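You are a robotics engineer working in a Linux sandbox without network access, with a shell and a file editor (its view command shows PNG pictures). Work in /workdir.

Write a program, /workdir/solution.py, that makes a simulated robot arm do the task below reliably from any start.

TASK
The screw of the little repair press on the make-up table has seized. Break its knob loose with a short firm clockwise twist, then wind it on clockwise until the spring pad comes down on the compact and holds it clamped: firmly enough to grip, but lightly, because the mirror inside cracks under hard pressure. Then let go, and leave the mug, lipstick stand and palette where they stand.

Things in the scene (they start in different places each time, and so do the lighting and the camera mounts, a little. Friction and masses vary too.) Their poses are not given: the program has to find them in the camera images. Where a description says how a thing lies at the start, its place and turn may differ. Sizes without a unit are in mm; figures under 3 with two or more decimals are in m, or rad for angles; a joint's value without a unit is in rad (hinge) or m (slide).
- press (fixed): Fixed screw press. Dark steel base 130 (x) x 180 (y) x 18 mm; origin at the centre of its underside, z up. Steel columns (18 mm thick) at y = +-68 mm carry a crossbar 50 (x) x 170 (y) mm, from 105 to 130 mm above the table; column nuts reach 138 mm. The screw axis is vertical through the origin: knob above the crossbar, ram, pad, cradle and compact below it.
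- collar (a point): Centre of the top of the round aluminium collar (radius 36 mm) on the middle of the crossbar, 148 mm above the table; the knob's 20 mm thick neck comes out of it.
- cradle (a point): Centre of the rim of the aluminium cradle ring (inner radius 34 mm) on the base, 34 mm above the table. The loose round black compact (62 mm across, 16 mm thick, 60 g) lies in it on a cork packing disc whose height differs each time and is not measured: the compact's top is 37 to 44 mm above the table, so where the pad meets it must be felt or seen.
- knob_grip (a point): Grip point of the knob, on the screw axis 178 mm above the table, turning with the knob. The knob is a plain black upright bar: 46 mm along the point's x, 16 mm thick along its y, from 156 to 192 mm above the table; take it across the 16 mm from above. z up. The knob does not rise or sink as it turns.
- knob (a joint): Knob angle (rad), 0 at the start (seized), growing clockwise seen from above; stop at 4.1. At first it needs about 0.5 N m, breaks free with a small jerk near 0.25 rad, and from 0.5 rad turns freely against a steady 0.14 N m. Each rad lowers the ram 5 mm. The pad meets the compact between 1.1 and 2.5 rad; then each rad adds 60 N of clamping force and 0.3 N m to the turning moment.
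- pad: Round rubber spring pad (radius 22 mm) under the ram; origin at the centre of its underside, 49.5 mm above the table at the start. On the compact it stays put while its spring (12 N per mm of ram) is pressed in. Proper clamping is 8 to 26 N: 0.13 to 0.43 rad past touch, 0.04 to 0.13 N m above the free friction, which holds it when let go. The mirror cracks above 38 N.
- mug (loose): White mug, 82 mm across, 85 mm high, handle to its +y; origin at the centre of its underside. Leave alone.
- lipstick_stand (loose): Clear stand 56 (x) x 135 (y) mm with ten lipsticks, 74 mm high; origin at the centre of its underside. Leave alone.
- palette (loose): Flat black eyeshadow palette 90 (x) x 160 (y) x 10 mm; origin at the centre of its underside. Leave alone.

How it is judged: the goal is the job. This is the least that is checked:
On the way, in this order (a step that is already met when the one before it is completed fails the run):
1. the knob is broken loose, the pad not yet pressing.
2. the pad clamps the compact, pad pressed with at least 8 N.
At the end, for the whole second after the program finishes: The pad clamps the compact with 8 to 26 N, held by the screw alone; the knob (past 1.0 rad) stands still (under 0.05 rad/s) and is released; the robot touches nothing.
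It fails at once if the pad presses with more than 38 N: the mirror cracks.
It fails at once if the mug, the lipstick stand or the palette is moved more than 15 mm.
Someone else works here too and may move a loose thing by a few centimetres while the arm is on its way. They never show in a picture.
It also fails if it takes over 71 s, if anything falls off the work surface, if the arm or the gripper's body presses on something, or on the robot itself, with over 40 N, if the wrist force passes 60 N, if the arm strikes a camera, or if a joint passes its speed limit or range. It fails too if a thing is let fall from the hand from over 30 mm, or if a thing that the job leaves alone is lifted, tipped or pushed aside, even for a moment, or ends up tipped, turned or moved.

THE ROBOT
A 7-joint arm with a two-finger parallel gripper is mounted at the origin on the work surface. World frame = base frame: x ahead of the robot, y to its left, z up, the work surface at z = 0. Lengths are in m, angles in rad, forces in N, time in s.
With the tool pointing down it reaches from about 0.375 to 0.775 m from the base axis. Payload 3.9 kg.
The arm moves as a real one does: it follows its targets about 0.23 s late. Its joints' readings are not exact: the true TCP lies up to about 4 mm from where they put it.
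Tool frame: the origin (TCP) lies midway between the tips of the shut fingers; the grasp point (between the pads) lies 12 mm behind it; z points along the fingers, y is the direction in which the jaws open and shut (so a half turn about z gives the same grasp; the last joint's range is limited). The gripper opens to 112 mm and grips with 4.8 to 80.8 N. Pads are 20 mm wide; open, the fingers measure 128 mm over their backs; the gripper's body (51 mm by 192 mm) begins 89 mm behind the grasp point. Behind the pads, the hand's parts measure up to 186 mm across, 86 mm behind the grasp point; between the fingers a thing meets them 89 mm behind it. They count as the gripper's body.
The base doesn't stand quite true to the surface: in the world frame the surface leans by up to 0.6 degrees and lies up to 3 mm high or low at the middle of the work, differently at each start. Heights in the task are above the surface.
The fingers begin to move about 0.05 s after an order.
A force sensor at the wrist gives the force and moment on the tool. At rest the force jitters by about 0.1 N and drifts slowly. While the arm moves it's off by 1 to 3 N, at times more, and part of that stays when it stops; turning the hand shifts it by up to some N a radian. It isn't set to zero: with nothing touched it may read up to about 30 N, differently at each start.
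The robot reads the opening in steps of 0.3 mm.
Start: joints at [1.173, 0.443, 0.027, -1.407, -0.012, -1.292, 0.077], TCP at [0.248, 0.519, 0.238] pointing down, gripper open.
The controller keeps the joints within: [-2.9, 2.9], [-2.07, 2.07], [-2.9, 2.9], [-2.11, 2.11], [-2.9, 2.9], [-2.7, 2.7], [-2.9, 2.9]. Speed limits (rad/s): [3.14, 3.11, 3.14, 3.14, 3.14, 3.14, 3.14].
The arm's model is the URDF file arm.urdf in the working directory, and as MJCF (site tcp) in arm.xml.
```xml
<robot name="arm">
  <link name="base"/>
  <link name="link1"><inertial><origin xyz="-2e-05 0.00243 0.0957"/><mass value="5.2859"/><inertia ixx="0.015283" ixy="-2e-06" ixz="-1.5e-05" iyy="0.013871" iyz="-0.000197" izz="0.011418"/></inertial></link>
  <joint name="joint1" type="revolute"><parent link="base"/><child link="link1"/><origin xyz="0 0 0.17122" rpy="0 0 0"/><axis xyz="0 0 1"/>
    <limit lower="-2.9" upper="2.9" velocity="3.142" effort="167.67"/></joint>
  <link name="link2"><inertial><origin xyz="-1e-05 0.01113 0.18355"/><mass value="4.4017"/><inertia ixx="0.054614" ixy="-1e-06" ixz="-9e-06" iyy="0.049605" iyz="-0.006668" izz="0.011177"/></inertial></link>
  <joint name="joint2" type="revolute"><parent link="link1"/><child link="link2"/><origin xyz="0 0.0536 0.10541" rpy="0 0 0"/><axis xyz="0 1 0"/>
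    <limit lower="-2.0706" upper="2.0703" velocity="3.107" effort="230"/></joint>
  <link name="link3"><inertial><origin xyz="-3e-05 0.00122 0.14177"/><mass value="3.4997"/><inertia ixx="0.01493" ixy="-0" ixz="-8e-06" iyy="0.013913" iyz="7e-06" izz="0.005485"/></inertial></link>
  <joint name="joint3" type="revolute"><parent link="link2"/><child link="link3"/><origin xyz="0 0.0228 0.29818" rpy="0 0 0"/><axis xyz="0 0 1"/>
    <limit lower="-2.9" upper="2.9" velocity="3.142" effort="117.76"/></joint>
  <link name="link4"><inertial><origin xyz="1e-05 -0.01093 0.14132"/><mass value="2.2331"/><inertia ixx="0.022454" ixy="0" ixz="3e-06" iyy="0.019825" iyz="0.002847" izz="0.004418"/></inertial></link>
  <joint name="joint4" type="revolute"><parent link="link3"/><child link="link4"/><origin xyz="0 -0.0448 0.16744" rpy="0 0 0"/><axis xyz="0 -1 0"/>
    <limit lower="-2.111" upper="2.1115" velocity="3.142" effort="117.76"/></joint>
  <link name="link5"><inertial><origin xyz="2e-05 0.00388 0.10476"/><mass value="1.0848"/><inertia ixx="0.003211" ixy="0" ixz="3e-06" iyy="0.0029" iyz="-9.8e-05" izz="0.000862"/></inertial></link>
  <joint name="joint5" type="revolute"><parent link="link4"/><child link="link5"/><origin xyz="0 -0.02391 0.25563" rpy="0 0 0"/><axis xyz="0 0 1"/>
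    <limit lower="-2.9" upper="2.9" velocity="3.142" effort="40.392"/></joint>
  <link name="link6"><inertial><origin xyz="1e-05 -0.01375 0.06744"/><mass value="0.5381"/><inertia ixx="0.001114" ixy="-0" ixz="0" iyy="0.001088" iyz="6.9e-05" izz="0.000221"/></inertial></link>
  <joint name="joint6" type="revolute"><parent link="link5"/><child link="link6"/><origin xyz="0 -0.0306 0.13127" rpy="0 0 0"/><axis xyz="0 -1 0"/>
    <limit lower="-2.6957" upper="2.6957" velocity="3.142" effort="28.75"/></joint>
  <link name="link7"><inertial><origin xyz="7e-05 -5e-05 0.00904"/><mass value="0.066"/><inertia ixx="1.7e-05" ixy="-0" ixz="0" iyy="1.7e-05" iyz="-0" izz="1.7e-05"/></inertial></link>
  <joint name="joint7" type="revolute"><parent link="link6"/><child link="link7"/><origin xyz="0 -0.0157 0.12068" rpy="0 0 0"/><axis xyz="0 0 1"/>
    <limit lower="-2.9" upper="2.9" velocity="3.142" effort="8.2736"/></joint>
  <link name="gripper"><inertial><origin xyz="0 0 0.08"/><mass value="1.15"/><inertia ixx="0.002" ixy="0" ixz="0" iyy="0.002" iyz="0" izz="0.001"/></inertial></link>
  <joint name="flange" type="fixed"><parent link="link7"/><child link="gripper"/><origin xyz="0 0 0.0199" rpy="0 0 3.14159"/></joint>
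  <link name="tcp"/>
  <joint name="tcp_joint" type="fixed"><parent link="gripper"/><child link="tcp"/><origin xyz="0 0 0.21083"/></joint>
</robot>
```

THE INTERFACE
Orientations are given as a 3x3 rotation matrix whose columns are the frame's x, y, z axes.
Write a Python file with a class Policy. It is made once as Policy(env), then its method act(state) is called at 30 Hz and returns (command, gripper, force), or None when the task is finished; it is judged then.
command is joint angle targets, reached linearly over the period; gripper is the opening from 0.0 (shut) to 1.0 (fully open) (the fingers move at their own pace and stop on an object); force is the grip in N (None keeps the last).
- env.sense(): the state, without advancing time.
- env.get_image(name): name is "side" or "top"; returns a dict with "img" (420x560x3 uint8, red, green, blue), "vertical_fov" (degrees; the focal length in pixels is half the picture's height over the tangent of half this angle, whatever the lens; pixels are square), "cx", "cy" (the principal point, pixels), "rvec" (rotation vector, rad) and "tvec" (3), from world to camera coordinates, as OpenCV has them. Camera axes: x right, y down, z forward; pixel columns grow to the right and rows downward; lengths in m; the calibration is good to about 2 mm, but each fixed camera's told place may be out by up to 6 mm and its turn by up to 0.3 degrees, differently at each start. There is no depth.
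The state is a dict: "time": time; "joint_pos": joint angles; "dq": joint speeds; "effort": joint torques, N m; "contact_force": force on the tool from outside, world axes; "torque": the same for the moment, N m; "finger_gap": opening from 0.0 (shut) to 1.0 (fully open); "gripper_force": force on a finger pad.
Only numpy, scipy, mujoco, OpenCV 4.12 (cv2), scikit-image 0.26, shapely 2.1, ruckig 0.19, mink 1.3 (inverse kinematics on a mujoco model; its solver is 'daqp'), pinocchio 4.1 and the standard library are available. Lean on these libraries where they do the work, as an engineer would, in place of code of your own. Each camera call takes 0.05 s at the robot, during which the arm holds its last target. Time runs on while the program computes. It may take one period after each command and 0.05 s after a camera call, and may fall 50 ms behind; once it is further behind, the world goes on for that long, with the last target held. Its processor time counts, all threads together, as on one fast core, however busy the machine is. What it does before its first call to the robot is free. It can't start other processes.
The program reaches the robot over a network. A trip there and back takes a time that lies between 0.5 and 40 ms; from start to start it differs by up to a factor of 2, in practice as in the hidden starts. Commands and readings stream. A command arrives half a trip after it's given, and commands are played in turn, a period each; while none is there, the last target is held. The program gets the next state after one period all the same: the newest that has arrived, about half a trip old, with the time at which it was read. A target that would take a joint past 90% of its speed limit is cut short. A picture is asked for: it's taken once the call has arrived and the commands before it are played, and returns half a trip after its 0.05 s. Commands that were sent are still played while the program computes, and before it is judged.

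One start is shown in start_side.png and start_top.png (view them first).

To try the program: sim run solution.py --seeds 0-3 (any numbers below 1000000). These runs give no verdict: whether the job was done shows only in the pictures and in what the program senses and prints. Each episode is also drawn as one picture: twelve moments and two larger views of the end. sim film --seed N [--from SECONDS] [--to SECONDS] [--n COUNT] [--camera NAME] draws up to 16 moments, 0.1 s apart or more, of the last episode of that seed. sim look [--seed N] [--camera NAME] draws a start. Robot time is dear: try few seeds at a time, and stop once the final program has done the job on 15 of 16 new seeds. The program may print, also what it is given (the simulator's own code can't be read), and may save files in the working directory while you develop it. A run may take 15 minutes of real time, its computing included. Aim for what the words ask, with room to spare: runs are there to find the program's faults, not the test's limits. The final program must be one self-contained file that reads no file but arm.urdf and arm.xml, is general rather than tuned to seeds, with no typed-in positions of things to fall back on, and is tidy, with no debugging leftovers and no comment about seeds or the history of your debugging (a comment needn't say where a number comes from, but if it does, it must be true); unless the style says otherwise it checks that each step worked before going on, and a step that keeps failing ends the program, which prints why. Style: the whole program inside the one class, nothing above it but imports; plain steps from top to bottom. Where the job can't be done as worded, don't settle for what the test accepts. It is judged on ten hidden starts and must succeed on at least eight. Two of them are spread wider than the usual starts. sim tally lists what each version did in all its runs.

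View /workdir/start_side.png

View /workdir/start_top.png

```bash
cd /workdir; ls -la; cat arm.xml; sim --help; sim run --help; nproc
```

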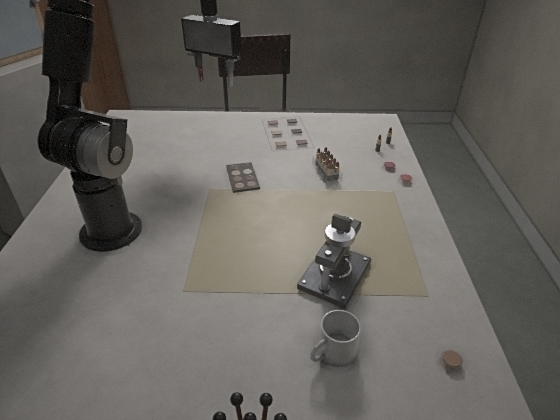

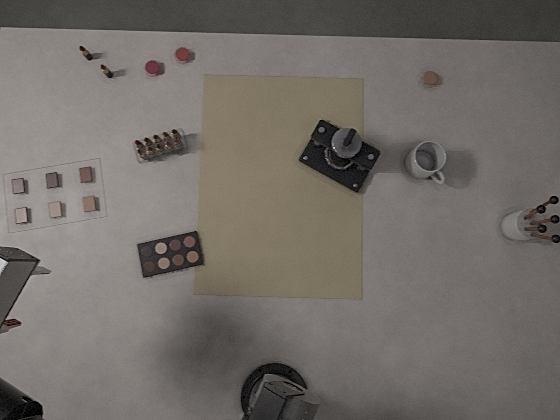

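```text
total 588
drwxr-xr-x  3 agent agent   4096 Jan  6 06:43 .
drwxr-xr-x 23 root  root    4096 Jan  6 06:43 ..
-rw-r--r--  1 agent agent   3468 Jan  1  1970 arm.urdf
-rw-r--r--  1 agent agent   2406 Jan  1  1970 arm.xml
drwxr-xr-x  2 agent agent   4096 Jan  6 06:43 pics
-rw-r--r--  1 agent agent 287863 Jan  1  1970 start_side.png
-rw-r--r--  1 agent agent 289805 Jan  1  1970 start_top.png
<mujoco model="arm">
  <compiler angle="radian" eulerseq="XYZ"/>
  <worldbody>
    <body name="link1" pos="0 0 0.17122" euler="0 0 0">
      <joint name="joint1" axis="0 0 1" range="-2.9 2.9" armature="4.43"/>
      <inertial pos="-2e-05 0.00243 0.0957" mass="5.2859" fullinertia="0.015283 0.013871 0.011418 -2e-06 -1.5e-05 -0.000197"/>
      <body name="link2" pos="0 0.0536 0.10541" euler="0 0 0">
        <joint name="joint2" axis="0 1 0" range="-2.0706 2.0703" armature="7.36"/>
        <inertial pos="-1e-05 0.01113 0.18355" mass="4.4017" fullinertia="0.054614 0.049605 0.011177 -1e-06 -9e-06 -0.006668"/>
        <body name="link3" pos="0 0.0228 0.29818" euler="0 0 0">
          <joint name="joint3" axis="0 0 1" range="-2.9 2.9" armature="2.54"/>
          <inertial pos="-3e-05 0.00122 0.14177" mass="3.4997" fullinertia="0.01493 0.013913 0.005485 -0 -8e-06 7e-06"/>
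          <body name="link4" pos="0 -0.0448 0.16744" euler="0 0 0">
            <joint name="joint4" axis="0 -1 0" range="-2.111 2.1115" armature="1.55"/>
            <inertial pos="1e-05 -0.01093 0.14132" mass="2.2331" fullinertia="0.022454 0.019825 0.004418 0 3e-06 0.002847"/>
            <body name="link5" pos="0 -0.02391 0.25563" euler="0 0 0">
              <joint name="joint5" axis="0 0 1" range="-2.9 2.9" armature="0.265"/>
              <inertial pos="2e-05 0.00388 0.10476" mass="1.0848" fullinertia="0.003211 0.0029 0.000862 0 3e-06 -9.8e-05"/>
              <body name="link6" pos="0 -0.0306 0.13127" euler="0 0 0">
                <joint name="joint6" axis="0 -1 0" range="-2.6957 2.6957" armature="0.163"/>
                <inertial pos="1e-05 -0.01375 0.06744" mass="0.5381" fullinertia="0.001114 0.001088 0.000221 -0 0 6.9e-05"/>
                <body name="link7" pos="0 -0.0157 0.12068" euler="0 0 0">
                  <joint name="joint7" axis="0 0 1" range="-2.9 2.9" armature="0.0205"/>
                  <inertial pos="7e-05 -5e-05 0.00904" mass="0.066" fullinertia="1.7e-05 1.7e-05 1.7e-05 -0 0 -0"/>
                  <body name="gripper" pos="0 0 0.0199" euler="0 0 3.14159">
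                    <inertial pos="0 0 0.080" mass="1.15" diaginertia="0.002 0.002 0.001"/>
                    <site name="tcp" pos="0 0 0.21083"/>
                  </body>
                </body>
              </body>
            </body>
          </body>
        </body>
      </body>
    </body>
  </worldbody>
</mujoco>usage: sim [-h] {run,look,film,tally} ...

positional arguments:
  {run,look,film,tally}

options:
  -h, --help            show this help message and exit
usage: sim run [-h] [--seeds SEEDS] [--film] program

positional arguments:
  program

options:
  -h, --help     show this help message and exit
  --seeds SEEDS
  --film
4
```

```bash
cd /workdir; sim look --help; sim film --help; for s in 1 2 3; do sim look --seed $s; done; ls -la pics; sim tally
python3 -c "
import cv2
a=cv2.imread('start_top.png')[100:210,285:395];b=cv2.imread('start_side.png')[200:310,280:390]
cv2.imwrite('/tmp/c.png',cv2.resize(cv2.hconcat([a,b]),None,fx=7,fy=7,interpolation=cv2.INTER_CUBIC))"
```

View /tmp/c.png

```text
usage: sim look [-h] [--seed SEED] [--camera CAMERA]

options:
  -h, --help       show this help message and exit
  --seed SEED
  --camera CAMERA
usage: sim film [-h] [--seed SEED] [--from START] [--to STOP] [--n N]
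                [--camera CAMERA]

options:
  -h, --help       show this help message and exit
  --seed SEED
  --from START
  --to STOP
  --n N
  --camera CAMERA
picture: /workdir/pics/look_1.png
picture: /workdir/pics/look_2.png
picture: /workdir/pics/look_3.png
total 876
drwxr-xr-x 2 agent agent   4096 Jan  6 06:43 .
drwxr-xr-x 3 agent agent   4096 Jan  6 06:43 ..
-rw-r--r-- 1 agent agent 288046 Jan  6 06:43 look_1.png
-rw-r--r-- 1 agent agent 297550 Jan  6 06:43 look_2.png
-rw-r--r-- 1 agent agent 294929 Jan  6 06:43 look_3.png
no runs yet
```

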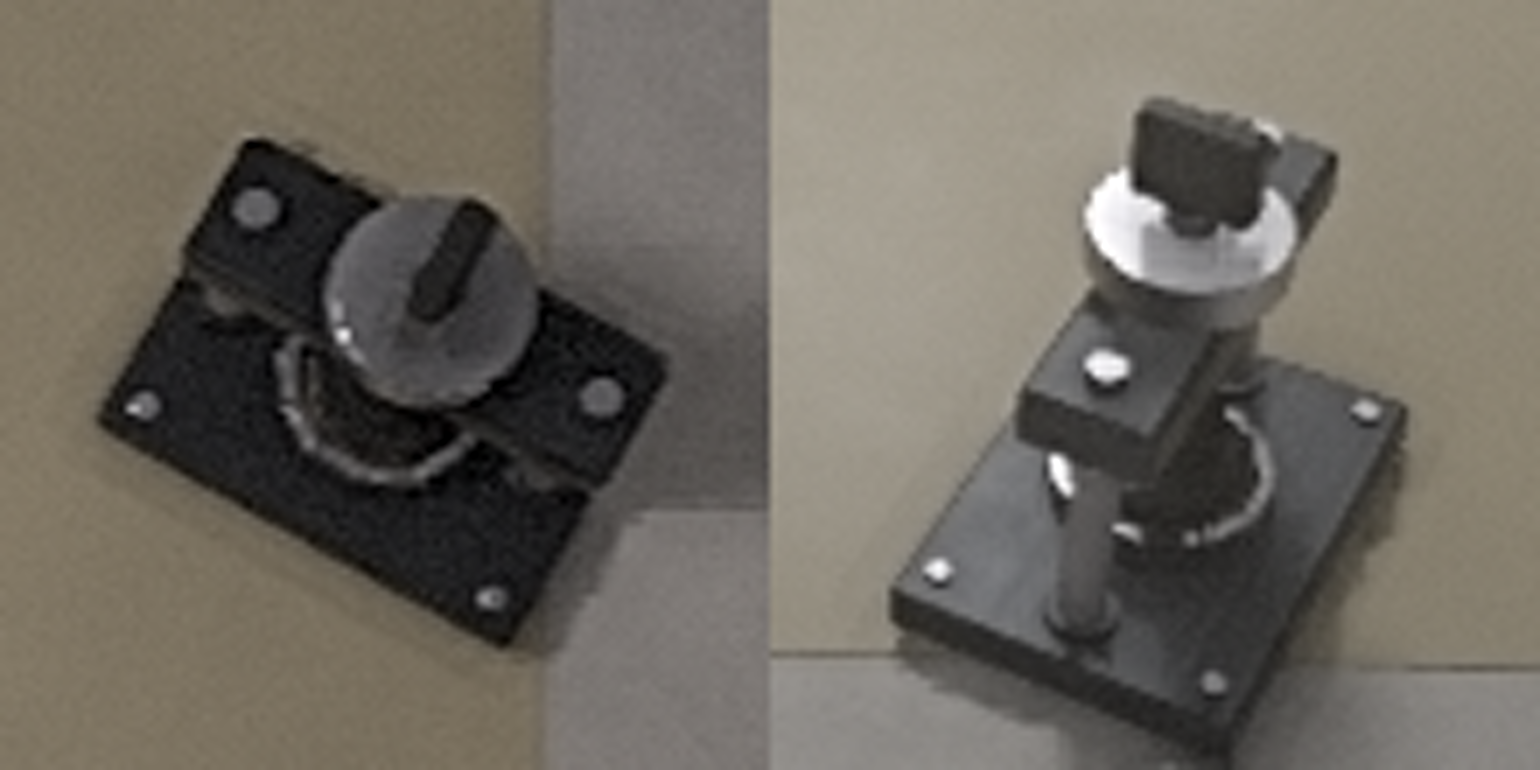

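```bash
cd /workdir; mkdir -p data; cat > grab.py <<'E'
import numpy as np, pickle, time
class Policy:
    def __init__(s, env): s.env=env
    def act(s, st):
        d={n:[s.env.get_image(n) for _ in range(2)] for n in ('top','side')}
        d['st']=st
        pickle.dump(d,open('data/g_%d.pkl'%time.time_ns(),'wb'))
        print(st,{k:v for k,v in d['top'][0].items() if k!='img'},{k:v for k,v in d['side'][0].items() if k!='img'})
        return None
E
time sim run grab.py --seeds 0-11 | cut -c1-1500 | head -40; ls data; sim tally
```

```text
seed 0: ran (1.57 s)
  peaks (forces smoothed over 0.04 s; joint_speed as a share of its limit): {'wrist_N': 0.02, 'joint_speed': 0.0}
  printed:
    {'time': 0.0, 'joint_pos': array([ 1.17290025,  0.443523  ,  0.02748915, -1.40802576, -0.01209779,
           -1.29160157,  0.07700266]), 'dq': array([-1.54888406e-03, -6.87459967e-04, -1.37797394e-03, -4.54093303e-04,
            5.21691975e-04,  3.15985574e-03,  5.63476561e-05]), 'effort': array([-6.81499067e-02, -4.10097735e+01, -1.53158785e+00,  1.29942120e+01,
           -7.37514245e-01, -8.39045805e-03,  1.50975664e-02]), 'contact_force': array([  4.87656442,   9.41207517, -15.76773354]), 'torque': array([ 0.21915762, -0.2792333 , -0.10022288]), 'gripper_force': 0.0, 'finger_gap': 1.00035682426405} {'vertical_fov': 47.28603196249997, 'cx': 276.08844865622507, 'cy': 206.49798805687507, 'rvec': array([ 2.14645681, -2.16274711,  0.13300283]), 'tvec': array([-0.00319325,  0.48424225,  1.2080485 ])} {'vertical_fov': 52.16842914857587, 'cx': 278.6786078145995, 'cy': 204.4188348910463, 'rvec': array([ 2.17853794,  0.03155259, -0.00615762]), 'tvec': array([-0.47399563,  0.09189123,  1.22270421])}
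seed 1: ran (1.54 s)
  peaks (forces smoothed over 0.04 s; joint_speed as a share of its limit): {'wrist_N': 0.15, 'joint_speed': 0.0}
  printed:
    {'time': 0.0, 'joint_pos': array([ 1.17290977,  0.44351842,  0.02748918, -1.40802192, -0.01209535,
           -1.29160266,  0.07699906]), 'dq': array([-0.00129743, -0.000131  ,  0.00118815,  0.00055702,  0.00105879,
            0.00168551,  0.00020884]), 'effort': array([-2.87568784e-01, -4.06049602e+01, -1.57102399e+00,  1.78776936e+01,
           -7.39546550e-01,  2.28421174e-02,  1.47969541e-02]), 'contact_force': array([ 1.41247652, -8.94477247, -4.06516696]), 'torque': array([-0.09322181,  0.03278901, -0.11596063]), 'gripper_force': 0.0, 'finger_gap': 1.00035682426405} {'vertical_fov': 47.28603196249997, 'cx': 276.08844865622507, 'cy': 206.49798805687507, 'rvec': array([ 2.13296365, -2.1765269 ,  0.13596244]), 'tvec': array([0.01805889, 0.48058863, 1.22780074])} {'vertical_fov': 52.16842914857587, 'cx': 278.6786078145995, 'cy': 204.4188348910463, 'rvec': array([ 2.19820813, -0.01263135, -0.03704474]), 'tvec': array([-0.46858433,  0.11383065,  1.22185409])}
seed 2: ran (1.55 s)
  peaks (forces smoothed over 0.04 s; joint_speed as a share of its limit): {'wrist_N': 0.02, 'joint_speed': 0.0}
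  printed:
    {'time': 0.0, 'joint_pos': array([ 1.17290242,  0.44352584,  0.0274871 , -1.40802636, -0.01210002,
           -1.29159457,  0.0770004 ]), 'dq': array([ 8.76168895e-04,  6.20430127e-04,  8.34034816e-04, -1.59611700e-03,
            1.01631987e-03,  1.46662506e-03,  8.64479443e-06]), 'effort': array([-1.53607218e-02, -4.10941767e+01, -1.53513817e+00,  1.29827546e+01,
           -7.28991629e-01, -1.29895060e-02, -2.68249716e-03]), 'contact_force': array([ -0.3642566 ,  -3.43156351, -13.5239823 ]), 'torque': array([ 0.13560335,  0.1771046 , -0.04950222]), 'gripper_force': 0.0, 'finger_gap': 1.00035682426405} {'vertical_fov': 47.28603196249997, 'cx': 276.08844865622507, 'cy': 206.49798805687507, 'rvec': array([ 2.17835782, -2.14422837,  0.1641569 ]), 'tvec': array([-0.0145723 ,  0.48648585,  1.22883421])} {'vertical_fov': 52.16842914857587, 'cx': 278.6786078145995, 'cy': 204.4188348910463, 'rvec': array([2.21658428, 0.02251325, 0.00786607]), 'tvec': array([-0.48488147,  0.08186865,  1.2245609 ])}
seed 3: ran (1.55 s)
  peaks (forces smoothed over 0.04 s; joint_speed as a share of its limit): {'wrist_N': 0.15, 'joint_speed': 0.0}
  printed:
    {'time': 0.0, 'joint_pos': array([ 1.17289049,  0.44352872,  0.0274776 , -1.4080198 , -0.0120991 ,
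           -1.29159711,  0.07700081]), 'dq': array([ 9.81562474e-05,  1.02357299e-03, -3.21615865e-04, -6.10472052e-04,
           -5.90607164e-05, -4.40777339e-04, -2.19555627e-04]), 'effort': array([ 2.96493516e-01, -3.29043760e+01, -1.39119034e+00,  1.77735138e+01,
           -7.04273356e-01, -3.20265979e-03,  1.82720662e-02]), 'contact_force': array([ 4.43402877, -0.02756706,  0.39506127]), 'torque': array([ 0.00062282, -0.06081274, -0.03264798]), 'gripper_force': 0.0, 'finger_gap': 1.00035682426405} {'vertical_fov': 47.28603196249997, 'cx': 276.08844865622507, 'cy': 206.49798805687507, 'rvec': array([ 2.18333527, -2.13404743,  0.1071317 ]), 'tvec': array([0.00971663, 0.46184212, 1.2368071 ])} {'vertical_fov': 52.16842914857587, 'cx': 278.6786078145995, 'cy': 204.4188348910463, 'rvec': array([2.19023909, 0.03001457, 0.00993587]), 'tvec': array([-0.46126477,  0.08951317,  1.19565241])}
seed 4: ran (1.55 s)
  peaks (forces smoothed over 0.04 s; joint_speed as a share of its limit): {'wrist_N': 0.14, 'joint_speed': 0.0}
  printed:
    {'time': 0.0, 'joint_pos': array([ 1.17290708,  0.44351876,  0.02748751, -1.40801916, -0.01209586,
           -1.29160392,  0.07699731]), 'dq': array([-5.51180502e-04, -5.17342275e-04, -5.86824561e-04,  3.16356765e-05,
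            5.21825103e-04,  4.26538700e-05, -1.16514338e-04]), 'effort': array([-1.96237818e-01, -4.06318369e+01, -1.55268566e+00,  1.78622403e+01,
           -7.50112224e-01,  3.99637803e-02, -6.63821735e-03]), 'contact_force': array([-11.02425497,  -0.91318765,  -3.33976373]), 'torque': array([ 0.01650824,  0.33821049, -0.12030917]), 'gripper_force': 0.0, 'finger_gap': 1.00035682426405} {'vertical_fov': 47.28603196249997, 'cx': 276.08844865622507, 'cy': 206.49798805687507, 'rvec': array([ 2.15854071, -2.13484995,  0.12809483]), 'tvec': array([0.00884472, 0.4857686 , 1.23175806])} {'vertical_fov': 52.16842914857587, 'cx': 278.6786078145995, 'cy': 204.4188348910463, 'rvec': array([ 2.19469771,  0.07061418, -0.04301438]), 'tvec': array([-0.44335365,  0.08936187,  1.27039778])}
seed 5: ran (1.55 s)
  peaks (forces smoothed over 0.04 s; joint_speed as a share of its limit): {'wrist_N': 0.03, 'joint_speed': 0.0}
  printed:
    {'time': 0.0, 'joint_pos': array([ 1.17290364,  0.44352454,  0.02748833, -1.40802849, -0.01209664,
           -1.29159833,  0.07699658]), 'dq': array([-0.00073433, -0.00130241,  0.00047869, -0.00052135,  0.00056577,
g_1799217819374494644.pkl
g_1799217819401427082.pkl
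g_1799217819469850195.pkl
g_1799217819728127489.pkl
g_1799217822238898874.pkl
g_1799217822392663336.pkl
g_1799217822488544256.pkl
g_1799217822671609463.pkl
g_1799217825233904435.pkl
g_1799217825392829882.pkl
g_1799217825590831207.pkl
g_1799217825867540476.pkl
version 1, grab.py: 11 runs, on seeds 0-10; peak wrist force 0 N, highest fall 0 mm, largest shift of a thing to be left alone 0 mm
The program as it stands hasn't run.

real	0m9.068s
user	0m0.026s
sys	0m0.014s
```

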